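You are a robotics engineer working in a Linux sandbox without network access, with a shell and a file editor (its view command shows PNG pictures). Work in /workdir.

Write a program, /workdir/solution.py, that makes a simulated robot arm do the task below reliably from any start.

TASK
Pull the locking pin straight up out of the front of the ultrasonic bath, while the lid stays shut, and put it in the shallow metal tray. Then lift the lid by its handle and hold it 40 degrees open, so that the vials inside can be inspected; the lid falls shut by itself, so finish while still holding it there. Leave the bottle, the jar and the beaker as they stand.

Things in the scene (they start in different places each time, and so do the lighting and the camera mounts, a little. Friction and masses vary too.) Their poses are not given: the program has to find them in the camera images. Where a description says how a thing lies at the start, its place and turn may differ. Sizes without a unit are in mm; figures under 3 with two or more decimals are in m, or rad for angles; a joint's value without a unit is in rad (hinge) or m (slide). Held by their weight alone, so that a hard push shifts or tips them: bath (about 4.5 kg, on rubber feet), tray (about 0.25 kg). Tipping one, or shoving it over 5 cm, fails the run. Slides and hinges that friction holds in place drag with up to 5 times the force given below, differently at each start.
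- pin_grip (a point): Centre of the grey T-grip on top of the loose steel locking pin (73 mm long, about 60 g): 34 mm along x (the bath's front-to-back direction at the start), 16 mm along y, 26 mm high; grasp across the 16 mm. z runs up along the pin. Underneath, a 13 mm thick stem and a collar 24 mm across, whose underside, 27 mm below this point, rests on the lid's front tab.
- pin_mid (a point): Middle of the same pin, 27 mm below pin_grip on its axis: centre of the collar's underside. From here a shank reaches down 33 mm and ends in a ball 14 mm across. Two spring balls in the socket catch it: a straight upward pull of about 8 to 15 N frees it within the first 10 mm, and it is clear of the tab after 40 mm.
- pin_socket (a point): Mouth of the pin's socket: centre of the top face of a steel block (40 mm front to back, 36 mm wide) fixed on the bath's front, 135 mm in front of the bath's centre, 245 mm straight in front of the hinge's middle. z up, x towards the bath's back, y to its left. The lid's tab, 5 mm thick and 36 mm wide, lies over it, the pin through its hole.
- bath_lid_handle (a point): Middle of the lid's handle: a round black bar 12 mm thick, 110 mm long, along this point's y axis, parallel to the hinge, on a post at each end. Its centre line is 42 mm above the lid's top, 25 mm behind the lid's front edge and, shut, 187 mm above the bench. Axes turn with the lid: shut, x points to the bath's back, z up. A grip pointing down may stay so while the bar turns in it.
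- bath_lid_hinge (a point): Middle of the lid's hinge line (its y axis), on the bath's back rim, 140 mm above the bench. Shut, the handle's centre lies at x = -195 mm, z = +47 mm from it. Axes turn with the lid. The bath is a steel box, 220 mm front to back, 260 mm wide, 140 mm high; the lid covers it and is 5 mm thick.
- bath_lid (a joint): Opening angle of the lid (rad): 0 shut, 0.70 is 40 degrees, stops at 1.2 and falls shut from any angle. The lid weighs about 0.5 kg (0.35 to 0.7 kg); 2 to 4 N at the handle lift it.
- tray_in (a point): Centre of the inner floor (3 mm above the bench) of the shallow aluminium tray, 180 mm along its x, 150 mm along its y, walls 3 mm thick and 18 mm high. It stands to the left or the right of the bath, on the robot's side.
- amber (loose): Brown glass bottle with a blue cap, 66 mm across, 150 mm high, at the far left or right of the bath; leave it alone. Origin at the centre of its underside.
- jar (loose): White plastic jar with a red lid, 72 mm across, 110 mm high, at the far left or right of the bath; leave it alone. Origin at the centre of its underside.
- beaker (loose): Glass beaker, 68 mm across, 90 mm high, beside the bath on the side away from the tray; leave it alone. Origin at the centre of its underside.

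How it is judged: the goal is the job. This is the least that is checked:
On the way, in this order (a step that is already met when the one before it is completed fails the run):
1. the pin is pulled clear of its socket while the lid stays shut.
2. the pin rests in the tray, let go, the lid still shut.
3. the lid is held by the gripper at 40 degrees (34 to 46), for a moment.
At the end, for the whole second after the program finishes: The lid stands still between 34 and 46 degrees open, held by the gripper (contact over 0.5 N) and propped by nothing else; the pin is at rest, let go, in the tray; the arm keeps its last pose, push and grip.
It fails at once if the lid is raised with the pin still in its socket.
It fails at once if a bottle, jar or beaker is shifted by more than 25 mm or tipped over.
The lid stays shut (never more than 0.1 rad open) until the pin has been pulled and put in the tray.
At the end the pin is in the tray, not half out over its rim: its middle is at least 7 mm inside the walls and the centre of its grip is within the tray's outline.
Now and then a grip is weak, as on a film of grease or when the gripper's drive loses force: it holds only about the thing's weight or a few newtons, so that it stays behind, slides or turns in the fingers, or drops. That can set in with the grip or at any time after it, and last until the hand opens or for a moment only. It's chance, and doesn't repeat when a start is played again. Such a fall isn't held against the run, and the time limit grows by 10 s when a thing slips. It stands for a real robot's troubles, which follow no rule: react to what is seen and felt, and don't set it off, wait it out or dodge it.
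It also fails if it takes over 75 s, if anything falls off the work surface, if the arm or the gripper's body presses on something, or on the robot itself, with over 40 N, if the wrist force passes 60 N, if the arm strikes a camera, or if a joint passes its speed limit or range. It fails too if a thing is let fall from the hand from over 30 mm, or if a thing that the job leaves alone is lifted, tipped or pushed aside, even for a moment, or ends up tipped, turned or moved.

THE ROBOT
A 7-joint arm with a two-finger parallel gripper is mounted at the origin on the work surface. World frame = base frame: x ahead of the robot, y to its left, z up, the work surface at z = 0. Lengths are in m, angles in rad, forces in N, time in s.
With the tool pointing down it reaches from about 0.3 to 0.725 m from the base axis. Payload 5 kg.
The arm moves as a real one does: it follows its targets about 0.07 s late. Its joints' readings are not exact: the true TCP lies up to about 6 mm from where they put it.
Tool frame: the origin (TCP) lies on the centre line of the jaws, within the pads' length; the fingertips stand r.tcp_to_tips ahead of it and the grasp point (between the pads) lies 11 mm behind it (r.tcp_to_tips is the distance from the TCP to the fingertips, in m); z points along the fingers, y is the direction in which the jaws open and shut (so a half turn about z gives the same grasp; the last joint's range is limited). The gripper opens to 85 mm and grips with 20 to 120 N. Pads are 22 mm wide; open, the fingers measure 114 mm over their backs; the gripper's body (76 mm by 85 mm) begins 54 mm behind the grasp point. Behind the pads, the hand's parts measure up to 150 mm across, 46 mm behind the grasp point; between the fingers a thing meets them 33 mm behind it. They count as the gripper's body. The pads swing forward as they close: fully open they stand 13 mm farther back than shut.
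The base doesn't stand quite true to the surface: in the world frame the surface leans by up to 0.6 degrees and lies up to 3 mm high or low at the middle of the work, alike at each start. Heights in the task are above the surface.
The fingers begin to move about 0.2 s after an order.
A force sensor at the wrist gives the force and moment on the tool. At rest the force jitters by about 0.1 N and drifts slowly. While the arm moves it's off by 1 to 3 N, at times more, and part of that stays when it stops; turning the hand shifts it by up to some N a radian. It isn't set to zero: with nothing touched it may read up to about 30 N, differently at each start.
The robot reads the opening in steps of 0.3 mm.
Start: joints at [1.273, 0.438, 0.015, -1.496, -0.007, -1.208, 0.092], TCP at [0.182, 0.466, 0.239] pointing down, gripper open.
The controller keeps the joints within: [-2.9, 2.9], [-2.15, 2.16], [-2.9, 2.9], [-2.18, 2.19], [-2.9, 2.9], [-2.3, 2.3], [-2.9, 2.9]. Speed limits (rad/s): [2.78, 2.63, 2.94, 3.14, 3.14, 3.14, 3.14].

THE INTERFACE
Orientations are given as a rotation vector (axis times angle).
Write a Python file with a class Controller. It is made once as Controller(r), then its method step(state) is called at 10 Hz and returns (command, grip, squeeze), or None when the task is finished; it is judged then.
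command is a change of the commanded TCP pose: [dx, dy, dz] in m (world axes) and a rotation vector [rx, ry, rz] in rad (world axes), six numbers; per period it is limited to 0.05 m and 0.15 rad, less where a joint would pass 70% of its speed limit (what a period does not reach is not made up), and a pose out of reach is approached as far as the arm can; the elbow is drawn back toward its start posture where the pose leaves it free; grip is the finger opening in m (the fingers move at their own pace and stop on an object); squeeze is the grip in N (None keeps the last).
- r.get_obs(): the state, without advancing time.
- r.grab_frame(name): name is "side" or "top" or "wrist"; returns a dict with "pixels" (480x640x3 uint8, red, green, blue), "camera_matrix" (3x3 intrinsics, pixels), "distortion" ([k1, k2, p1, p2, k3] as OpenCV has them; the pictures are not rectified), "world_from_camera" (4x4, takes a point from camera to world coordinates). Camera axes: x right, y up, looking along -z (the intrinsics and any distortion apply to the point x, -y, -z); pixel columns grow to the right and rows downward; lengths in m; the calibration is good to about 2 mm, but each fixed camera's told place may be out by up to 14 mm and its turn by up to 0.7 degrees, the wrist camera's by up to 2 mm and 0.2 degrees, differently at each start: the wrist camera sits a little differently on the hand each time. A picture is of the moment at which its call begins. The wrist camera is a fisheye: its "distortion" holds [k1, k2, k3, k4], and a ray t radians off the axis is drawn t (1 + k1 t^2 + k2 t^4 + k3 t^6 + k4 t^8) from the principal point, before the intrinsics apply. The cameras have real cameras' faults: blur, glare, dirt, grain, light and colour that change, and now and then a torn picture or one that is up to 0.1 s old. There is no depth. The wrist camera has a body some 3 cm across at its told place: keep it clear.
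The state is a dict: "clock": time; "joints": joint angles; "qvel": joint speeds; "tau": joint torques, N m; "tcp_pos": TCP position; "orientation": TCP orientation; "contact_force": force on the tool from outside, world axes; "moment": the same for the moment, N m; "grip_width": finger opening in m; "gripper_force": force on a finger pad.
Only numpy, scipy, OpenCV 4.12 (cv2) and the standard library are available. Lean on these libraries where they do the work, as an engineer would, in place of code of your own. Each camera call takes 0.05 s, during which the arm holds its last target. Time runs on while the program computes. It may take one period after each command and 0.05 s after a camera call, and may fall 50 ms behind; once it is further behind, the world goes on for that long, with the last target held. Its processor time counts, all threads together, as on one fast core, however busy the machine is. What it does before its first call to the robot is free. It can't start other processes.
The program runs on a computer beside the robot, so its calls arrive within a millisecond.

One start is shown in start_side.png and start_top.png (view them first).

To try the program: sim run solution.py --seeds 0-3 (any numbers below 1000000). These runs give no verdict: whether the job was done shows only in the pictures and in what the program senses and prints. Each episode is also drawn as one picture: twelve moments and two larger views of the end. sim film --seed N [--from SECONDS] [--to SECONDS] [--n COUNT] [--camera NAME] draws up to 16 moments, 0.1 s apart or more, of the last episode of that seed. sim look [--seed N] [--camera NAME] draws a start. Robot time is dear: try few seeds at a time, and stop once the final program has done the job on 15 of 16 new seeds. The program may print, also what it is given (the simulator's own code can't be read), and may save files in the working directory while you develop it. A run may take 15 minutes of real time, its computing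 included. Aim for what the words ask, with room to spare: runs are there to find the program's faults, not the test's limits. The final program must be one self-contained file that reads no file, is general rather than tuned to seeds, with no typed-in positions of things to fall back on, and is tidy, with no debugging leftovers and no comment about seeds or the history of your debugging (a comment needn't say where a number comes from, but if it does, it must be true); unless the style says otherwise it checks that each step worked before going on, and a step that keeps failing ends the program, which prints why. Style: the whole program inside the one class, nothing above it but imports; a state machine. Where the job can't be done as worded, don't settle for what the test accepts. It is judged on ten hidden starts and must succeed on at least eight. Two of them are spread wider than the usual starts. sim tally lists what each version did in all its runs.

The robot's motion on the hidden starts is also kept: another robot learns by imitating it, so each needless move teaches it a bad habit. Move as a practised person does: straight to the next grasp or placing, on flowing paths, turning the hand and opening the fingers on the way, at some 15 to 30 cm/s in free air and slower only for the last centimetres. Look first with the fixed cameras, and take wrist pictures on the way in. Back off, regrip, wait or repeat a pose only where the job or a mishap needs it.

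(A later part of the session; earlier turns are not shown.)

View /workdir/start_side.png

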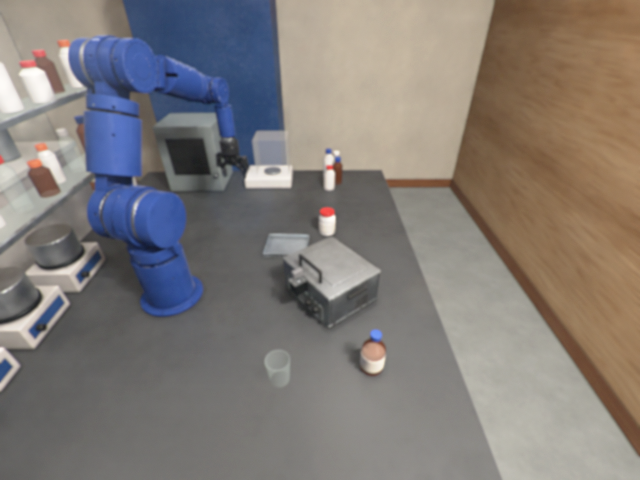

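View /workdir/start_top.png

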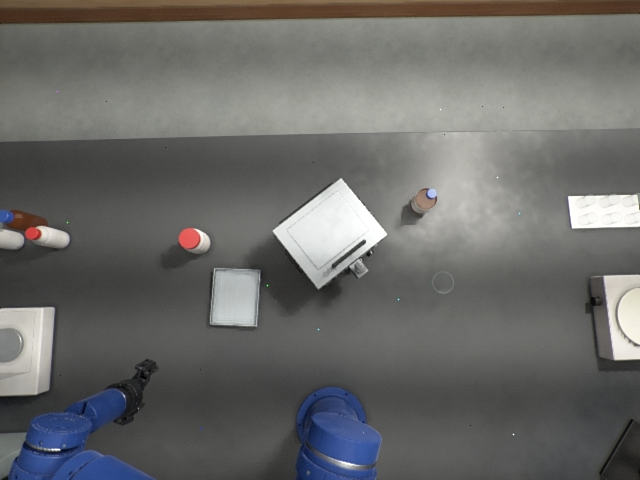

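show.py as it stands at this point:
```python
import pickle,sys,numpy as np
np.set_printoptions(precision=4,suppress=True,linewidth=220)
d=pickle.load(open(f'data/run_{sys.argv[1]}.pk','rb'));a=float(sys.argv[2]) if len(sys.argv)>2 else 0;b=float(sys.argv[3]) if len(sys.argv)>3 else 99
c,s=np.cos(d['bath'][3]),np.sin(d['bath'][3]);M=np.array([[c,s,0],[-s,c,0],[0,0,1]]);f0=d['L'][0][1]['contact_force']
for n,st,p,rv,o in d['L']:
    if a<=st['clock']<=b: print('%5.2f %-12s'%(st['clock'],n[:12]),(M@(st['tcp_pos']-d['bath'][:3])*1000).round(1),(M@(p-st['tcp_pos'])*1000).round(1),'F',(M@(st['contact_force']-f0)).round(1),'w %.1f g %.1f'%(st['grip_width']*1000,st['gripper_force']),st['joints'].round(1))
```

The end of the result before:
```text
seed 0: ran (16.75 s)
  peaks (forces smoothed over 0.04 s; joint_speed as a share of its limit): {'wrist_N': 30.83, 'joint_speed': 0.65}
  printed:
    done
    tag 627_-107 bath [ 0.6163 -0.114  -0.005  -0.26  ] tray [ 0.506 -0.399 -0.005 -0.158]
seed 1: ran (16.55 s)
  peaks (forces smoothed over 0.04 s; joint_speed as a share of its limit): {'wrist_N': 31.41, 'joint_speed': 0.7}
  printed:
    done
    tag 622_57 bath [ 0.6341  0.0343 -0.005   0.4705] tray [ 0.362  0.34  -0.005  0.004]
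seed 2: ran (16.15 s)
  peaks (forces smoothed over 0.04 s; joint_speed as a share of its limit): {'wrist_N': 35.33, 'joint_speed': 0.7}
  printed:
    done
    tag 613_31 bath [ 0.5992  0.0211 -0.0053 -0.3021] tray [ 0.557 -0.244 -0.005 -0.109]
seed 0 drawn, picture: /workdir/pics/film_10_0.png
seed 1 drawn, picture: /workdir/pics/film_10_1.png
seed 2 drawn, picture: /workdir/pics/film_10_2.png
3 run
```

```bash
cd /workdir; python3 show.py 622_57 2.5; python3 show.py 613_31 3.5 9.5|cut -c1-125
```

View /workdir/pics/film_10_1.png

```text
 2.50 approach     [-148.3   22.   268.1] [  9.1  -9.1 -20.7] F [ 0.5 -0.   0.2] w 45.1 g 0.0 [ 0.2  0.5 -0.2 -1.4  0.1 -1.3 -0.5]
 2.60 approach     [-147.3   10.2  257.9] [  8.6  -2.3 -21.6] F [-1.3  0.3  0.3] w 45.1 g 0.0 [ 0.2  0.5 -0.2 -1.4  0.1 -1.3 -0.5]
 2.75 approach     [-139.4    8.2  247.8] [  0.9  -3.4 -23.1] F [-0.6  0.1  2.1] w 45.1 g 0.0 [ 0.2  0.5 -0.2 -1.4  0.1 -1.2 -0.5]
 2.85 approach     [-135.6    7.3  237.4] [ -2.9  -4.2 -24.5] F [ 0.4 -0.2  0.6] w 45.1 g 0.0 [ 0.2  0.5 -0.2 -1.4  0.1 -1.2 -0.5]
 2.95 approach     [-136.8    5.9  222.6] [ -1.8  -3.5 -21.6] F [-2.1  0.4  0. ] w 45.1 g 0.0 [ 0.2  0.5 -0.2 -1.4  0.1 -1.2 -0.5]
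 3.05 approach     [-138.1    3.7  208.9] [ -0.5  -1.3 -19.6] F [-1.4 -1.1 -1.1] w 45.1 g 0.0 [ 0.2  0.6 -0.2 -1.5  0.1 -1.1 -0.5]
 3.15 approach     [-138.5    2.9  196.9] [ -0.1  -0.5 -19.1] F [-0.2 -0.   0.8] w 45.1 g 0.0 [ 0.1  0.6 -0.2 -1.5  0.1 -1.1 -0.5]
 3.25 approach     [-138.4    2.8  185.5] [ -0.2  -0.4 -16.1] F [ 0.4  0.8 -1. ] w 45.1 g 0.0 [ 0.1  0.6 -0.2 -1.5  0.1 -1.1 -0.5]
 3.35 approach     [-138.6    3.2  174.8] [-0.  -0.8 -8.4] F [-2.1 -0.2 -0.7] w 45.1 g 0.0 [ 0.1  0.6 -0.2 -1.5  0.1 -1.1 -0.5]
 3.45 grip_pin     [-139.1    3.4  167.4] [ 0.5 -1.  -1.1] F [-0.7  0.6 -0. ] w 45.1 g 0.0 [ 0.1  0.6 -0.2 -1.5  0.1 -1.  -0.5]
 3.55 grip_pin     [-138.9    3.1  165.3] [ 0.3 -0.7  1. ] F [-0.3  0.4 -0.4] w 45.1 g 0.0 [ 0.1  0.6 -0.2 -1.5  0.1 -1.  -0.5]
 3.65 grip_pin     [-138.8    2.7  164.7] [ 0.1 -0.3  1.6] F [-0.3  0.2 -0.5] w 45.1 g 0.0 [ 0.1  0.6 -0.1 -1.5  0.1 -1.  -0.5]
 3.75 grip_pin     [-139.1    2.8  163.8] [ 0.5 -0.4  2.6] F [ 0.2 -0.1 -0.6] w 31.6 g 0.0 [ 0.1  0.6 -0.1 -1.5  0.1 -1.  -0.5]
 3.85 grip_pin     [-139.2    2.8  164. ] [ 0.6 -0.4  2.4] F [-0.6 -0.4 -0.7] w 16.6 g 6.9 [ 0.1  0.6 -0.1 -1.5  0.1 -1.  -0.5]
 3.95 grip_pin     [-138.8    2.   165.4] [0.2 0.2 0.9] F [-0.6 -5.1 -7.1] w 15.5 g 39.3 [ 0.1  0.6 -0.1 -1.5  0.1 -1.  -0.5]
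 4.05 grip_pin     [-138.8    2.   166.2] [0.2 0.  2.6] F [ 0.7 -4.9 -8.5] w 15.5 g 39.4 [ 0.1  0.6 -0.1 -1.5  0.1 -1.  -0.5]
 4.15 carry_pin    [-138.4    1.9  166.6] [-0.2  0.3  6.4] F [-0.2 -3.6 -9. ] w 15.5 g 39.0 [ 0.1  0.6 -0.1 -1.5  0.1 -1.  -0.5]
 4.25 carry_pin    [-138.     1.7  168.5] [-0.6  0.5 10. ] F [-2.7 -2.2 -9.2] w 15.5 g 39.4 [ 0.1  0.6 -0.1 -1.5  0.1 -1.  -0.5]
 4.35 carry_pin    [-139.4    2.2  173. ] [ 0.8  0.  15.4] F [ 0.  -8.1  1.7] w 15.5 g 43.4 [ 0.1  0.6 -0.1 -1.5  0.1 -1.  -0.5]
 4.45 carry_pin    [-140.3    2.7  180.5] [ 1.7 -0.5 23.9] F [-0.9 -5.  -2.1] w 15.5 g 41.7 [ 0.1  0.6 -0.1 -1.5  0.1 -1.1 -0.5]
 4.55 carry_pin    [-140.3    3.5  192.4] [ 1.7 -1.3 34. ] F [ 0.8 -0.6 -0.3] w 15.5 g 40.1 [ 0.1  0.5 -0.1 -1.5  0.1 -1.1 -0.5]
 4.65 carry_pin    [-139.9    3.8  210.1] [ 1.4  1.  37.5] F [ 0.4 -1.7 -0.7] w 15.5 g 40.1 [ 0.1  0.5 -0.1 -1.5  0.1 -1.1 -0.5]
 4.75 carry_pin    [-139.     4.   232.7] [ 1.1 10.  28.8] F [ 0.4 -0.4  0.1] w 15.5 g 40.1 [ 0.1  0.5 -0.1 -1.5  0.  -1.2 -0.5]
 4.85 carry_pin    [-137.     5.5  252.9] [ 0.1 24.4 16. ] F [ 1.3 -0.7  0.7] w 15.5 g 40.1 [ 0.1  0.5 -0.1 -1.4  0.  -1.2 -0.5]
 4.95 carry_pin    [-134.9   15.5  266.4] [-0.6 37.7  3.6] F [-1.8 -2.   0. ] w 15.5 g 40.1 [ 0.1  0.4 -0.1 -1.4  0.  -1.2 -0.4]
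 5.05 carry_pin    [-133.1   35.9  271.6] [-0.7 44.9 -1.7] F [-1.7 -0.3 -0.3] w 15.5 g 40.1 [ 0.2  0.4 -0.1 -1.5  0.  -1.2 -0.4]
 5.15 carry_pin    [-132.4   61.   271.4] [ 0.3 47.7 -1.4] F [-0.7 -1.5  0.1] w 15.5 g 40.0 [ 0.2  0.4 -0.1 -1.6  0.  -1.1 -0.3]
 5.25 carry_pin    [-132.1   89.   271. ] [ 1.7 47.5 -1. ] F [-0.2  1.1 -3.8] w 15.5 g 40.0 [ 0.3  0.3 -0.1 -1.6  0.  -1.1 -0.1]
 5.35 carry_pin    [-130.5  117.2  272. ] [ 1.8 47.2 -2. ] F [-2.3 -1.6 -0.2] w 15.5 g 40.0 [ 0.4  0.3 -0.2 -1.7 -0.  -1.   0. ]
 5.45 carry_pin    [-128.6  144.9  272.8] [ 1.6 47.4 -2.8] F [ 0.2 -0.3 -1.5] w 15.5 g 40.0 [ 0.6  0.2 -0.2 -1.8 -0.1 -0.9  0.2]
 5.55 carry_pin    [-127.6  172.3  273. ] [ 2.4 47.8 -3.1] F [ 0.2 -0.9  0.5] w 15.5 g 40.0 [ 0.7  0.2 -0.2 -1.9 -0.2 -0.8  0.4]
 5.65 carry_pin    [-126.4  196.7  273.3] [ 2.9 51.3 -3.3] F [ 0.4  0.  -2.1] w 15.5 g 40.0 [ 0.8  0.2 -0.2 -1.9 -0.3 -0.8  0.6]
 5.75 carry_pin    [-124.9  217.8  273.2] [ 3.1 57.9 -4. ] F [ 0.5  3.  -1.9] w 15.5 g 40.0 [ 0.9  0.2 -0.2 -2.  -0.4 -0.8  0.8]
 5.85 carry_pin    [-123.5  238.   274.5] [ 3.3 65.3 -9.1] F [-1.1  0.5 -1.2] w 15.5 g 40.0 [ 1.   0.2 -0.2 -2.  -0.5 -0.8  1.1]
 5.95 carry_pin    [-120.4  260.7  275.2] [  1.9  69.1 -17.9] F [-2.5  1.  -1.4] w 15.5 g 40.0 [ 1.1  0.2 -0.2 -2.1 -0.6 -0.8  1.3]
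 6.05 carry_pin    [-117.8  285.5  271.3] [  0.7  67.7 -26.4] F [-1.1 -1.6  1.3] w 15.5 g 40.0 [ 1.2  0.2 -0.2 -2.1 -0.7 -0.8  1.5]
 6.15 carry_pin    [-116.6  310.2  261.9] [  0.7  62.1 -33.9] F [ 0.1  0.9 -0.8] w 15.5 g 40.1 [ 1.3  0.3 -0.2 -2.1 -0.8 -0.8  1.7]
 6.25 carry_pin    [-115.7  334.1  246.7] [  0.7  53.1 -40.4] F [0.2 3.1 1.5] w 15.5 g 40.1 [ 1.4  0.3 -0.3 -2.1 -0.9 -0.8  1.9]
 6.35 carry_pin    [-116.4  351.8  225.8] [  2.   45.8 -45.1] F [-1.9  2.  -1.6] w 15.5 g 40.1 [ 1.4  0.4 -0.3 -2.1 -0.9 -0.8  2.1]
 6.45 carry_pin    [-117.7  362.7  201.2] [  3.8  40.6 -47.7] F [-0.4  0.5 -2.4] w 15.5 g 40.1 [ 1.5  0.5 -0.3 -2.1 -1.  -0.8  2.3]
 6.55 carry_pin    [-117.6  368.9  175.7] [  3.7  36.5 -50. ] F [-0.9  2.8  0.8] w 15.5 g 40.1 [ 1.5  0.6 -0.3 -2.1 -1.  -0.8  2.4]
 6.65 carry_pin    [-117.2  373.5  147.3] [  3.3  32.  -45.9] F [-2.1 -0.2 -1.3] w 15.5 g 40.1 [ 1.6  0.7 -0.3 -2.1 -1.  -0.8  2.5]
 6.75 carry_pin    [-117.4  374.9  118.8] [  3.5  30.7 -35.7] F [-0.2  0.9 -1. ] w 15.5 g 40.1 [ 1.6  0.8 -0.3 -2.1 -1.1 -0.8  2.6]
 6.85 carry_pin    [-118.1  373.4   95.1] [  4.3  32.1 -24.3] F [-1.   1.6 -3.2] w 15.5 g 40.1 [ 1.6  0.9 -0.3 -2.1 -1.1 -0.7  2.7]
 6.95 carry_pin    [-118.1  372.    79.4] [  4.2  33.5 -16.8] F [-2.5  1.9 -1.4] w 15.5 g 40.1 [ 1.6  0.9 -0.3 -2.1 -1.1 -0.7  2.7]
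 7.05 carry_pin    [-117.5  372.2   69.2] [  3.6  33.3 -14.5] F [-0.5  0.6 -2. ] w 15.5 g 40.1 [ 1.6  1.  -0.3 -2.1 -1.1 -0.7  2.8]
 7.15 carry_pin    [-116.5  373.3   61.9] [  2.7  32.3 -13. ] F [-0.8  2.4 -0.8] w 15.5 g 40.1 [ 1.6  1.  -0.3 -2.  -1.1 -0.7  2.8]
 7.25 carry_pin    [-115.9  373.1   55.1] [ 2.1 32.4 -8.7] F [-1.2  0.7 -1.4] w 15.5 g 40.1 [ 1.6  1.  -0.3 -2.  -1.1 -0.6  2.8]
 7.35 set_down     [-116.1  372.2   49.5] [ 2.3 33.3 -5.6] F [-2.2  0.9 -1.2] w 15.5 g 40.1 [ 1.6  1.  -0.4 -2.  -1.1 -0.6  2.8]
 7.45 set_down     [-116.4  372.1   46.4] [ 2.6 33.4 -5. ] F [-0.8  0.7 -0.7] w 15.5 g 40.1 [ 1.6  1.  -0.4 -2.  -1.1 -0.6  2.8]
 7.55 set_down     [-116.2  372.8   44.4] [ 2.3 32.7 -5.5] F [-1.6  0.7 -1.1] w 15.5 g 40.1 [ 1.6  1.  -0.4 -2.  -1.1 -0.6  2.8]
 7.65 set_down     [-115.9  372.9   42.3] [ 2.  32.6 -5.9] F [-1.4  0.6 -0.9] w 15.5 g 40.1 [ 1.6  1.  -0.4 -2.  -1.1 -0.6  2.8]
 7.75 set_down     [-115.4  371.8   40.7] [ 1.5 33.7  0. ] F [-4.2  1.4 12.2] w 15.5 g 40.9 [ 1.6  1.  -0.4 -2.  -1.1 -0.6  2.8]
 7.85 release      [-114.8  370.8   40.4] [ 1.  34.7  0.3] F [-0.7  0.2  5.6] w 15.5 g 39.6 [ 1.6  1.1 -0.4 -2.  -1.1 -0.6  2.8]
 7.95 release      [-114.8  371.    40.5] [ 1.  34.5  0.2] F [-0.5 -0.2  4.9] w 15.5 g 39.6 [ 1.6  1.1 -0.4 -2.  -1.1 -0.6  2.8]
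 8.05 release      [-115.6  371.2   40. ] [ 1.7 34.4  0.7] F [-1.3  1.7 -0.9] w 28.8 g 0.0 [ 1.6  1.1 -0.4 -2.  -1.1 -0.6  2.8]
 8.15 release      [-116.1  371.6   39.8] [ 2.3 33.9  4.1] F [-1.1  0.6 -0.3] w 43.4 g 0.0 [ 1.6  1.1 -0.4 -2.  -1.1 -0.6  2.8]
 8.25 approach     [-116.4  372.5   40.8] [ 2.5 33.  11.7] F [-1.6  1.1 -0.9] w 45.1 g 0.0 [ 1.6  1.  -0.4 -2.  -1.1 -0.6  2.8]
 8.40 approach     [-115.5  374.9   45.6] [ 1.7 30.6 21.4] F [-0.7  0.4 -0.8] w 45.1 g 0.0 [ 1.6  1.  -0.4 -2.  -1.1 -0.6  2.8]
 8.50 approach     [-114.6  374.1   56.6] [ 0.7 31.4 30.7] F [-0.7  0.7 -1.7] w 45.1 g 0.0 [ 1.6  1.  -0.4 -2.  -1.1 -0.6  2.8]
 8.60 approach     [-114.3  372.6   74.7] [ 0.4 33.  38.6] F [-1.2  2.9 -2.6] w 45.1 g 0.0 [ 1.6  1.  -0.4 -2.  -1.1 -0.6  2.7]
 8.75 approach     [-113.9  373.2  101.6] [ 0.1 31.5 39.3] F [-0.1  0.9 -1.6] w 45.1 g 0.0 [ 1.6  0.9 -0.4 -2.  -1.  -0.7  2.6]
 8.85 approach     [-118.   368.1  123. ] [ 4.5 32.7 45.1] F [-1.9 -1.4 -1.3] w 45.1 g 0.0 [ 1.6  0.8 -0.3 -2.  -1.  -0.7  2.5]
 8.95 approach     [-117.6  368.5  151. ] [ 4.5 24.6 43.3] F [-2.1  2.  -1.7] w 45.1 g 0.0 [ 1.5  0.7 -0.3 -2.  -0.9 -0.8  2.4]
 9.10 approach     [-114.7  365.6  183.5] [ 2.4 14.9 34.9] F [-1.5  1.2 -1.4] w 45.1 g 0.0 [ 1.5  0.6 -0.3 -2.  -0.8 -0.8  2.3]
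 9.20 approach     [-117.2  354.6  202.5] [ 6.   9.  35.8] F [-0.1  1.3  0.3] w 45.1 g 0.0 [ 1.4  0.5 -0.3 -2.  -0.8 -0.9  2.2]
 9.30 approach     [-115.1  342.6  226.4] [ 5.2 -0.4 27.5] F [0.7 2.2 0.1] w 45.1 g 0.0 [ 1.4  0.5 -0.3 -1.9 -0.7 -0.9  2.1]
 9.45 approach     [-112.3  321.8  249.6] [ 4.  -4.4 15.4] F [-1.4  3.9 -1. ] w 45.1 g 0.0 [ 1.3  0.4 -0.3 -1.9 -0.6 -0.9  2. ]
 9.55 approach     [-113.8  302.7  258.1] [  7.1 -11.9  13.8] F [-0.2  2.9  0.1] w 45.1 g 0.0 [ 1.3  0.4 -0.3 -1.9 -0.6 -0.9  1.9]
 9.65 approach     [-111.   277.3  269.4] [  6.  -13.8   5.7] F [-1.3  0.  -0.1] w 45.1 g 0.0 [ 1.2  0.3 -0.3 -1.8 -0.5 -0.9  1.8]
 9.80 approach     [-108.7  244.2  277.7] [ 5.5 -8.2 -1.4] F [-1.5  0.8  2.3] w 45.1 g 0.0 [ 1.   0.3 -0.3 -1.8 -0.4 -1.   1.7]
 9.90 approach     [-108.9  223.9  277.5] [  7.4 -15.4  -0.2] F [-1.8  1.4 -1. ] w 45.1 g 0.0 [ 0.9  0.3 -0.3 -1.8 -0.3 -1.   1.6]
10.00 approach     [-105.8  194.9  282.4] [  6.  -13.8  -4.1] F [ 0.8  1.4 -0.3] w 45.1 g 0.0 [ 0.8  0.3 -0.3 -1.7 -0.2 -1.   1.5]
10.15 approach     [-104.4  160.2  285.6] [ 6.3 -6.7 -6.2] F [-1.7  1.3  1.4] w 45.1 g 0.0 [ 0.7  0.3 -0.2 -1.6 -0.1 -1.   1.4]
10.25 approach     [-103.5  141.   286.2] [  7.2 -15.   -5.8] F [-0.3  1.8  1.7] w 45.1 g 0.0 [ 0.6  0.3 -0.2 -1.6 -0.1 -1.1  1.3]
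10.35 approach     [-99.9 111.5 288.7] [  6.2 -13.   -6.4] F [ 0.1 -0.3  1. ] w 45.1 g 0.0 [ 0.5  0.4 -0.2 -1.5 -0.  -1.1  1.2]
10.50 approach     [-99.9  77.6 287.6] [ 8.9 -6.7 -3.6] F [-1.   1.2 -1.6] w 45.1 g 0.0 [ 0.3  0.4 -0.2 -1.4  0.  -1.2  1.1]
10.60 approach     [-97.4  57.5 291.5] [  8.8 -10.3  -9.4] F [ 1.1  0.8 -0.2] w 45.1 g 0.0 [ 0.3  0.5 -0.2 -1.3  0.1 -1.3  1.1]
10.70 approach     [-91.7  28.1 293.8] [  5.1   2.4 -17.5] F [-1.1 -0.   2.3] w 45.1 g 0.0 [ 0.2  0.5 -0.1 -1.3  0.1 -1.3  1. ]
10.80 approach     [-90.    3.6 288.8] [  4.   16.3 -20.9] F [-1.2  2.7 -0.4] w 45.1 g 0.0 [ 0.1  0.5 -0.1 -1.2  0.1 -1.4  1. ]
10.95 approach     [-90.2 -10.9 277.8] [  4.6  22.9 -19.9] F [-0.1  1.8  1.1] w 45.1 g 0.0 [ 0.1  0.6 -0.1 -1.2  0.1 -1.4  1. ]
11.05 approach     [-89.  -14.7 270.5] [  3.7  20.9 -23.8] F [-1.7  1.7  1.8] w 45.1 g 0.0 [ 0.   0.6 -0.1 -1.2  0.1 -1.4  1. ]
11.15 approach     [-87.2 -19.8 259.2] [  2.   22.2 -24.5] F [-0.6  1.1 -0.7] w 45.1 g 0.0 [ 0.   0.6 -0.  -1.1  0.1 -1.4  1. ]
11.25 approach     [-84.4 -27.  246.8] [ -0.7  27.6 -23.8] F [0.7 0.8 1.2] w 45.1 g 0.0 [-0.   0.6 -0.  -1.2  0.1 -1.4  1. ]
11.35 approach     [-86.4 -31.1 232.8] [  1.4  31.1 -21.6] F [0.3 2.1 0. ] w 45.1 g 0.0 [-0.   0.6 -0.  -1.2  0.1 -1.3  1. ]
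11.45 approach     [-87.3 -32.5 220.2] [  2.3  32.5 -20.8] F [-1.1  0.3 -0.8] w 45.1 g 0.0 [-0.   0.7 -0.  -1.2  0.1 -1.3  1. ]
11.55 approach     [-86.9 -32.8 208.6] [  1.9  32.8 -21. ] F [-1.4  0.6  1.2] w 45.1 g 0.0 [-0.   0.7 -0.  -1.2  0.1 -1.3  1. ]
11.65 approach     [-86.8 -32.7 196.8] [  1.8  32.7 -17.7] F [-1.6  0.5  0.2] w 45.1 g 0.0 [-0.   0.7 -0.  -1.2  0.1 -1.3  1. ]
11.75 approach     [-87.3 -32.6 185.5] [ 2.3 32.6 -9.5] F [-1.   0.5  0.2] w 45.1 g 0.0 [-0.   0.7 -0.  -1.3  0.1 -1.2  1. ]
11.85 grip_handle  [-88.  -32.5 177.8] [ 3.  32.5 -1.8] F [-1.6  1.4  0.4] w 45.1 g 0.0 [-0.   0.7 -0.  -1.3  0.1 -1.2  1. ]
11.95 grip_handle  [-87.7 -32.8 175.7] [ 2.7 32.8  0.3] F [-0.9  0.9  0.2] w 45.1 g 0.0 [-0.   0.7 -0.  -1.3  0.1 -1.2  1. ]
12.05 grip_handle  [-87.3 -33.1 175.3] [ 2.3 33.1  0.7] F [-0.6  0.9  0.1] w 45.1 g 0.0 [-0.   0.7  0.  -1.3  0.1 -1.2  1. ]
12.15 grip_handle  [-87.6 -33.  174.5] [ 2.6 33.   1.5] F [-0.7  1.2 -0.3] w 31.9 g 0.0 [-0.   0.7  0.  -1.3  0.1 -1.2  1. ]
12.25 grip_handle  [-88.  -32.8 173.8] [ 3.  32.8  2.2] F [-0.6  1.3 -0.1] w 16.6 g 0.0 [-0.   0.7  0.  -1.3  0.1 -1.2  1. ]
12.35 grip_handle  [-87.1 -32.9 174.6] [ 2.3 32.9  1.4] F [ 2.9  2.  -4.9] w 11.3 g 29.1 [-0.   0.7  0.  -1.3  0.1 -1.2  1. ]
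12.45 grip_handle  [-86.8 -32.9 176. ] [ 2.4 32.9  1.2] F [ 3.8  1.9 -4.7] w 11.3 g 29.2 [-0.   0.7  0.  -1.3  0.1 -1.2  1. ]
12.55 lift_lid     [-86.4 -33.  177. ] [ 2.7 33.   3.6] F [-2.   6.3 -3.2] w 11.3 g 29.2 [-0.   0.7  0.  -1.3  0.1 -1.2  1. ]
12.65 lift_lid     [-86.  -33.1 178.1] [ 3.9 33.1  7.9] F [-2.8  7.1 -3.2] w 11.3 g 29.1 [-0.   0.7  0.  -1.3  0.1 -1.2  1. ]
12.75 lift_lid     [-85.7 -32.9 180.5] [ 5.8 32.9 12.5] F [ 8.1 -0.9 -7.1] w 11.0 g 29.2 [-0.   0.7  0.  -1.3  0.1 -1.2  1. ]
12.85 lift_lid     [-83.9 -33.  186.8] [ 6.9 33.  14.4] F [ 6.4  1.1 -7.3] w 11.0 g 29.2 [-0.1  0.7  0.  -1.3  0.1 -1.2  1. ]
12.95 lift_lid     [-81.4 -33.1 194.4] [ 8.2 33.1 15.9] F [ 6.2  1.5 -6.3] w 11.0 g 29.2 [-0.1  0.7  0.  -1.2  0.  -1.2  1. ]
13.05 lift_lid     [-78.3 -33.1 203. ] [ 9.7 33.1 17. ] F [ 4.6  1.7 -6.7] w 11.0 g 29.3 [-0.1  0.7  0.1 -1.2  0.  -1.3  1. ]
13.15 lift_lid     [-74.4 -33.2 212.5] [11.2 33.2 17.5] F [ 4.6  1.9 -6.9] w 11.0 g 29.3 [-0.1  0.7  0.1 -1.2  0.  -1.3  1. ]
13.25 lift_lid     [-69.4 -33.3 222.8] [12.4 33.3 17.1] F [ 4.6  2.  -7.1] w 11.0 g 29.3 [-0.1  0.7  0.1 -1.2  0.  -1.3  1. ]
13.35 lift_lid     [-63.1 -33.4 234.4] [12.8 33.4 15. ] F [  6.7   1.1 -10.6] w 11.0 g 29.3 [-0.1  0.7  0.1 -1.1  0.  -1.4  1. ]
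13.45 lift_lid     [-55.2 -33.4 247.1] [11.9 33.4 11.1] F [ 10.4  -0.2 -13.8] w 11.0 g 29.4 [-0.1  0.7  0.1 -1.1  0.  -1.4  1.1]
13.55 lift_lid     [-48.1 -33.4 258.4] [12.  33.4  7.9] F [  9.9   1.1 -13.1] w 11.0 g 29.7 [-0.1  0.7  0.1 -1.  -0.  -1.4  1.1]
13.65 lift_lid     [-41.1 -33.4 266.9] [12.  33.4  6.4] F [  9.2   0.3 -14.5] w 11.0 g 29.6 [-0.1  0.7  0.1 -1.  -0.  -1.5  1.1]
13.75 lift_lid     [-34.4 -33.4 274.2] [11.6 33.4  5.1] F [  8.1  -0.5 -13.3] w 11.0 g 29.5 [-0.1  0.7  0.2 -1.  -0.  -1.5  1.1]
13.85 lift_lid     [-27.7 -33.5 280.6] [10.5 33.5  3.4] F [  7.9   1.  -16.1] w 11.0 g 29.3 [-0.1  0.7  0.2 -0.9 -0.  -1.5  1.1]
13.95 lift_lid     [-21.6 -33.5 286. ] [ 8.8 33.5  1.4] F [  6.2   2.4 -14.7] w 11.0 g 29.2 [-0.1  0.7  0.2 -0.9 -0.  -1.6  1.1]
14.05 lift_lid     [-16.6 -33.6 290.2] [ 6.6 33.6 -0.6] F [  4.8   1.7 -12.5] w 11.0 g 29.2 [-0.1  0.7  0.2 -0.8 -0.1 -1.6  1.1]
14.15 lift_lid     [-12.9 -33.6 293. ] [ 3.9 33.6 -2.7] F [  4.4   1.7 -11.1] w 11.0 g 29.3 [-0.1  0.7  0.2 -0.8 -0.1 -1.6  1.1]
14.25 lift_lid     [-11.2 -33.5 294.2] [ 2.2 33.5 -3.8] F [-0.2  1.1 -5.7] w 11.0 g 29.8 [-0.1  0.7  0.2 -0.8 -0.1 -1.6  1.1]
14.35 lift_lid     [-11.6 -33.5 293.7] [ 2.6 33.5 -3.3] F [-6.8  1.8  3. ] w 11.0 g 30.5 [-0.1  0.7  0.2 -0.8 -0.1 -1.6  1.1]
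14.45 lift_lid     [-11.9 -33.7 293.4] [ 2.9 33.7 -3. ] F [-8.1  5.7  3.9] w 11.0 g 30.4 [-0.1  0.7  0.2 -0.8 -0.1 -1.6  1.1]
14.55 lift_lid     [-11.9 -33.7 293.3] [ 2.8 33.7 -3. ] F [-9.7  6.6  6.4] w 11.0 g 30.6 [-0.1  0.7  0.2 -0.8 -0.1 -1.6  1.1]
14.65 lift_lid     [-11.8 -33.7 293.3] [ 2.8 33.7 -2.9] F [-11.6   7.1   9.1] w 11.0 g 30.9 [-0.1  0.7  0.2 -0.8 -0.1 -1.6  1.1]
14.75 lift_lid     [-11.8 -33.8 293.3] [ 2.7 33.8 -2.9] F [-12.9   8.2  10.8] w 11.0 g 31.0 [-0.1  0.7  0.2 -0.8 -0.1 -1.6  1.1]
14.85 lift_lid     [-11.7 -33.9 293.2] [ 2.7 33.9 -2.9] F [-14.4   9.4  13. ] w 11.0 g 31.2 [-0.1  0.7  0.2 -0.8 -0.1 -1.6  1.1]
14.95 lift_lid     [-11.6 -33.9 293.2] [ 2.6 33.9 -2.8] F [-15.8  10.   14.6] w 11.0 g 31.3 [-0.1  0.7  0.2 -0.8 -0.1 -1.6  1.1]
15.05 lift_lid     [-11.6 -34.  293.2] [ 2.5 34.  -2.8] F [-17.1  11.2  16.4] w 11.0 g 31.5 [-0.1  0.7  0.2 -0.8 -0.1 -1.6  1.1]
15.25 lift_lid     [-11.5 -34.1 293.1] [ 2.5 34.1 -2.8] F [-17.9  12.3  17.5] w 11.0 g 31.6 [-0.1  0.7  0.2 -0.8 -0.1 -1.6  1.1]
 3.55 grip_pin     [-136.7    2.3  166.4] [ 0.7 -0.1  1.8] F [ 0.1 -1.1  0.3] w 16.6 g 0.2 [ 0.4  0.5 -0.2 -1.6  0.1 -1.   0.
 3.65 grip_pin     [-136.5    2.1  167.7] [0.5 0.  0.5] F [-0.1 -3.7 -3.1] w 15.2 g 43.7 [ 0.4  0.5 -0.2 -1.6  0.1 -1.   0.4]
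 3.75 grip_pin     [-136.3    2.   168.3] [0.3 0.1 2.4] F [-0.5 -3.5 -5.5] w 15.2 g 43.3 [ 0.4  0.5 -0.2 -1.6  0.1 -1.   0.4]
 3.85 carry_pin    [-136.1    2.   168.8] [0.1 0.1 6.3] F [-1.6 -5.3 -9. ] w 15.2 g 42.8 [ 0.4  0.5 -0.2 -1.6  0.1 -1.   0.4]
 3.95 carry_pin    [-135.4    2.4  171. ] [-0.6 -0.3  9.2] F [-3.  -3.6 -9.1] w 15.2 g 42.9 [ 0.4  0.5 -0.2 -1.6  0.1 -1.   0
 4.05 carry_pin    [-136.4    1.8  175. ] [ 0.4  0.3 13.2] F [ 3.2 -1.3 -0.6] w 15.2 g 44.2 [ 0.4  0.5 -0.2 -1.6  0.1 -1.   0
 4.15 carry_pin    [-137.3    1.9  182. ] [ 1.3  0.3 20.2] F [-1.6 -0.3 -0.8] w 15.2 g 44.1 [ 0.4  0.5 -0.2 -1.6  0.1 -1.   0
 4.25 carry_pin    [-136.9    2.1  192.5] [ 0.9 -0.  29.5] F [-0.1  0.1 -1. ] w 15.2 g 44.1 [ 0.3  0.5 -0.2 -1.6  0.1 -1.   0
 4.35 carry_pin    [-136.9    2.1  208.1] [ 1.7 -1.2 35.6] F [-1.3 -0.5 -2.2] w 15.2 g 44.1 [ 0.3  0.5 -0.2 -1.6  0.1 -1.1  0
 4.45 carry_pin    [-136.5    2.   229. ] [ 5.2 -7.5 30.1] F [-0.8  0.9 -1.1] w 15.2 g 44.1 [ 0.3  0.4 -0.2 -1.6  0.1 -1.1  0
 4.55 carry_pin    [-132.8    1.2  250.2] [  8.6 -18.5  17.6] F [-0.4  1.3 -0.6] w 15.2 g 44.1 [ 0.3  0.4 -0.2 -1.5  0.1 -1.2
 4.65 carry_pin    [-127.5   -5.9  264.2] [ 14.2 -28.9   6. ] F [ 0.2 -0.4  0.6] w 15.2 g 44.1 [ 0.3  0.4 -0.2 -1.5  0.1 -1.2
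 4.75 carry_pin    [-120.   -17.9  272.9] [ 20.4 -39.3  -2.6] F [0.3 0.5 0.7] w 15.2 g 44.1 [ 0.3  0.4 -0.2 -1.5  0.1 -1.2  0
 4.85 carry_pin    [-107.4  -34.7  274. ] [ 22.1 -45.8  -3.8] F [-0.5  2.5 -1.6] w 15.2 g 44.1 [ 0.2  0.4 -0.2 -1.6  0.1 -1.1
 4.95 carry_pin    [-94.1 -58.2 272.6] [ 23.2 -45.7  -2.4] F [-0.5  0.1 -2.2] w 15.2 g 44.0 [ 0.2  0.3 -0.2 -1.6  0.1 -1.1  0
 5.05 carry_pin    [-80.1 -82.7 272.6] [ 23.5 -44.5  -2.4] F [-2.  -0.3 -1.8] w 15.2 g 44.0 [ 0.1  0.3 -0.2 -1.6  0.1 -1.   0
 5.15 carry_pin    [ -66.  -107.3  273.5] [ 23.7 -43.2  -3.5] F [-1.2 -1.4 -1.8] w 15.2 g 44.0 [ 0.   0.3 -0.2 -1.7  0.2 -0.9
 5.25 carry_pin    [ -52.2 -133.9  274.1] [ 24.2 -39.9  -6.8] F [ 0.6  0.9 -0.1] w 15.2 g 44.0 [-0.   0.3 -0.2 -1.7  0.2 -0.8
 5.35 carry_pin    [ -38.9 -156.7  273.7] [ 24.7 -39.7 -12.6] F [-0.3  0.  -1.9] w 15.2 g 44.1 [-0.2  0.3 -0.1 -1.7  0.3 -0.8
 5.45 carry_pin    [ -26.1 -176.1  273.3] [ 23.8 -39.5 -21.8] F [-0.8 -1.3 -0.5] w 15.2 g 44.1 [-0.3  0.3 -0.1 -1.8  0.5 -0.7
 5.55 carry_pin    [ -14.2 -193.9  270.4] [ 22.  -38.1 -32.1] F [-1.9 -0.2  0.2] w 15.2 g 44.1 [-0.4  0.3 -0.1 -1.8  0.6 -0.7
 5.65 carry_pin    [  -3.7 -210.5  261.1] [ 19.6 -34.7 -39.2] F [-1.2  0.4 -1.2] w 15.2 g 44.1 [-0.5  0.3 -0.  -1.8  0.7 -0.7
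 5.75 carry_pin    [   6.2 -226.5  246.9] [ 16.  -29.1 -44.9] F [ 1.3 -0.7 -0.2] w 15.2 g 44.1 [-0.6  0.3  0.  -1.8  0.8 -0.7
 5.85 carry_pin    [  15.  -241.5  228.7] [ 11.8 -21.7 -50.5] F [-0.5 -2.3  0.1] w 15.2 g 44.1 [-0.8  0.4  0.1 -1.8  0.9 -0.7
 5.95 carry_pin    [  21.2 -252.2  207. ] [  8.4 -15.4 -55.6] F [-1.  -1.3 -1.3] w 15.2 g 44.1 [-0.9  0.5  0.1 -1.8  1.  -0.7
 6.05 carry_pin    [  25.2 -259.4  181.6] [  5.3  -9.7 -57.4] F [-2.3 -0.6  2. ] w 15.2 g 44.1 [-0.9  0.5  0.2 -1.8  1.1 -0.7
 6.15 carry_pin    [  27.1 -263.6  153.1] [  3.5  -5.5 -52. ] F [-1.2  0.9 -1.1] w 15.2 g 44.1 [-1.   0.6  0.2 -1.8  1.2 -0.8
 6.25 carry_pin    [  26.5 -263.7  125.1] [  4.   -5.5 -41.3] F [-0.4 -3.1 -1.1] w 15.2 g 44.1 [-1.1  0.7  0.2 -1.8  1.3 -0.8
 6.35 carry_pin    [  25.1 -261.4  102.2] [  5.5  -7.8 -30.1] F [-1.3  2.2 -1.5] w 15.2 g 44.1 [-1.1  0.8  0.3 -1.8  1.3 -0.7
 6.45 carry_pin    [  24.1 -259.1   86.9] [  6.4 -10.1 -22.7] F [ 0.9  0.1 -0.3] w 15.2 g 44.1 [-1.1  0.8  0.3 -1.8  1.3 -0.7
 6.55 carry_pin    [  23.7 -257.6   76.9] [  6.8 -11.5 -20.5] F [ 0.9  0.1 -1.2] w 15.2 g 44.1 [-1.1  0.8  0.3 -1.8  1.3 -0.7
 6.65 carry_pin    [  23.8 -257.3   68.5] [  6.8 -11.8 -17.8] F [-0.4 -1.1 -2. ] w 15.2 g 44.1 [-1.1  0.8  0.3 -1.8  1.3 -0.7
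 6.75 carry_pin    [  24.2 -257.6   60.2] [  6.4 -11.5 -11.9] F [ 0.9  0.6 -0.9] w 15.2 g 44.1 [-1.1  0.9  0.3 -1.8  1.3 -0.7
 6.85 set_down     [  23.8 -257.3   53.4] [  6.8 -11.8  -7.7] F [ 0.5 -0.2 -0.6] w 15.2 g 44.1 [-1.1  0.9  0.3 -1.8  1.3 -0.7
 6.95 set_down     [  23.5 -257.2   50.2] [  7.1 -12.   -7. ] F [-0.1 -0.2 -0.9] w 15.2 g 44.1 [-1.1  0.9  0.3 -1.8  1.3 -0.7
 7.05 set_down     [  24.  -257.6   48.5] [  6.6 -11.6  -7.8] F [-0.2 -0.2 -0.5] w 15.2 g 44.1 [-1.1  0.9  0.3 -1.8  1.3 -0.7
 7.15 set_down     [  24.3 -257.8   46.3] [  6.3 -11.4  -8. ] F [ 0.4 -0.1 -0. ] w 15.2 g 44.1 [-1.1  0.9  0.3 -1.8  1.3 -0.7
 7.25 set_down     [  24.2 -257.6   43.4] [  6.4 -11.5  -7.6] F [-0.4 -0.6 -0.5] w 15.2 g 44.1 [-1.1  0.9  0.3 -1.8  1.3 -0.7
 7.35 set_down     [  23.9 -257.5   40.4] [  6.6 -11.6  -7.1] F [-0.9 -0.3 -0.8] w 15.2 g 44.1 [-1.1  0.9  0.3 -1.8  1.3 -0.7
 7.45 set_down     [  23.9 -257.5   37.7] [  6.7 -11.6  -7. ] F [ 0.  -0.6 -0.6] w 15.2 g 44.1 [-1.1  0.9  0.3 -1.8  1.3 -0.7
 7.55 set_down     [  23.9 -257.6   35.2] [  6.7 -11.6  -7. ] F [ 0.2 -0.3 -0.4] w 15.2 g 44.1 [-1.1  0.9  0.3 -1.8  1.4 -0.7
 7.65 set_down     [  24.  -257.6   32.8] [  6.6 -11.6   0. ] F [-1.  -1.4  3.2] w 15.2 g 44.4 [-1.1  0.9  0.3 -1.8  1.4 -0.7
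 7.75 release      [  24.4 -257.3   32.1] [  6.2 -11.9   0.7] F [-2.2 -2.  13.8] w 15.2 g 45.7 [-1.1  0.9  0.3 -1.8  1.4 -0.7
 7.85 release      [  24.5 -257.5   32.4] [  6.  -11.7   0.4] F [-0.4  0.5  6.5] w 15.2 g 44.7 [-1.1  0.9  0.3 -1.8  1.4 -0.7
 7.95 release      [  24.5 -257.5   32.4] [  6.1 -11.6   0.4] F [-0.3 -0.4  0. ] w 28.8 g 0.0 [-1.1  0.9  0.3 -1.8  1.4 -0.7 
 8.05 release      [  24.9 -257.9   33.2] [  5.7 -11.3   2.5] F [-0.3 -0.2  0.1] w 43.4 g 0.0 [-1.1  0.9  0.3 -1.8  1.4 -0.7 
 8.15 approach     [  25.3 -258.8   35. ] [  5.3 -10.4   9.1] F [ 0.1 -0.6 -0.1] w 45.1 g 0.0 [-1.1  0.9  0.3 -1.8  1.4 -0.7 
 8.30 approach     [  26.2 -260.6   40.7] [ 4.4 -8.6 17.6] F [-0.5 -0.2 -0.4] w 45.1 g 0.0 [-1.1  0.9  0.3 -1.8  1.3 -0.7 -2.
 8.40 approach     [  25.1 -257.8   50.4] [  5.5 -11.4  27.7] F [ 0.6  0.5 -0.8] w 45.1 g 0.0 [-1.1  0.9  0.3 -1.8  1.3 -0.7 
 8.50 approach     [  23.9 -257.4   65.5] [  6.6 -11.8  37.9] F [ 1.  -1.7 -1.4] w 45.1 g 0.0 [-1.1  0.8  0.3 -1.8  1.3 -0.7 
 8.65 approach     [  21.7 -256.6   89.2] [  8.8 -12.3  41.4] F [ 0.1 -0.7 -1.6] w 45.1 g 0.0 [-1.   0.8  0.3 -1.8  1.2 -0.7 
 8.75 approach     [  18.8 -255.4  109.6] [ 10.7 -11.2  48. ] F [ 1.1  0.5 -3.1] w 45.1 g 0.0 [-1.   0.7  0.2 -1.8  1.1 -0.7 
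 8.85 approach     [  20.5 -256.   139.7] [ 6.7 -5.1 44.3] F [-1.  -1.7  0.5] w 45.1 g 0.0 [-0.9  0.6  0.2 -1.7  1.  -0.8 -2.
 9.00 approach     [  22.2 -251.7  173.9] [ 1.1 -0.4 34. ] F [-2.1 -0.9 -0.4] w 45.1 g 0.0 [-0.9  0.6  0.2 -1.7  0.9 -0.8 -1.
 9.10 approach     [  15.7 -246.4  191.1] [ 2.5  5.9 36.2] F [-0.7 -2.2 -1.1] w 45.1 g 0.0 [-0.8  0.5  0.1 -1.7  0.8 -0.9 -1.
 9.20 approach     [  13.6 -237.4  216.1] [-2.  12.2 28.1] F [ 2.   1.  -2.5] w 45.1 g 0.0 [-0.7  0.5  0.1 -1.6  0.7 -0.9 -1.
 9.35 approach     [   9.1 -220.5  239.1] [-5.8 14.8 19.1] F [1.4 0.3 0.7] w 45.1 g 0.0 [-0.7  0.4  0.1 -1.6  0.6 -0.9 -1.6]
 9.45 approach     [  -0.5 -209.5  248.6] [-5.5 25.6 19.5] F [ 0.9 -0.5 -0.2] w 45.1 g 0.0 [-0.6  0.4  0.1 -1.6  0.5 -1.  -1.
```

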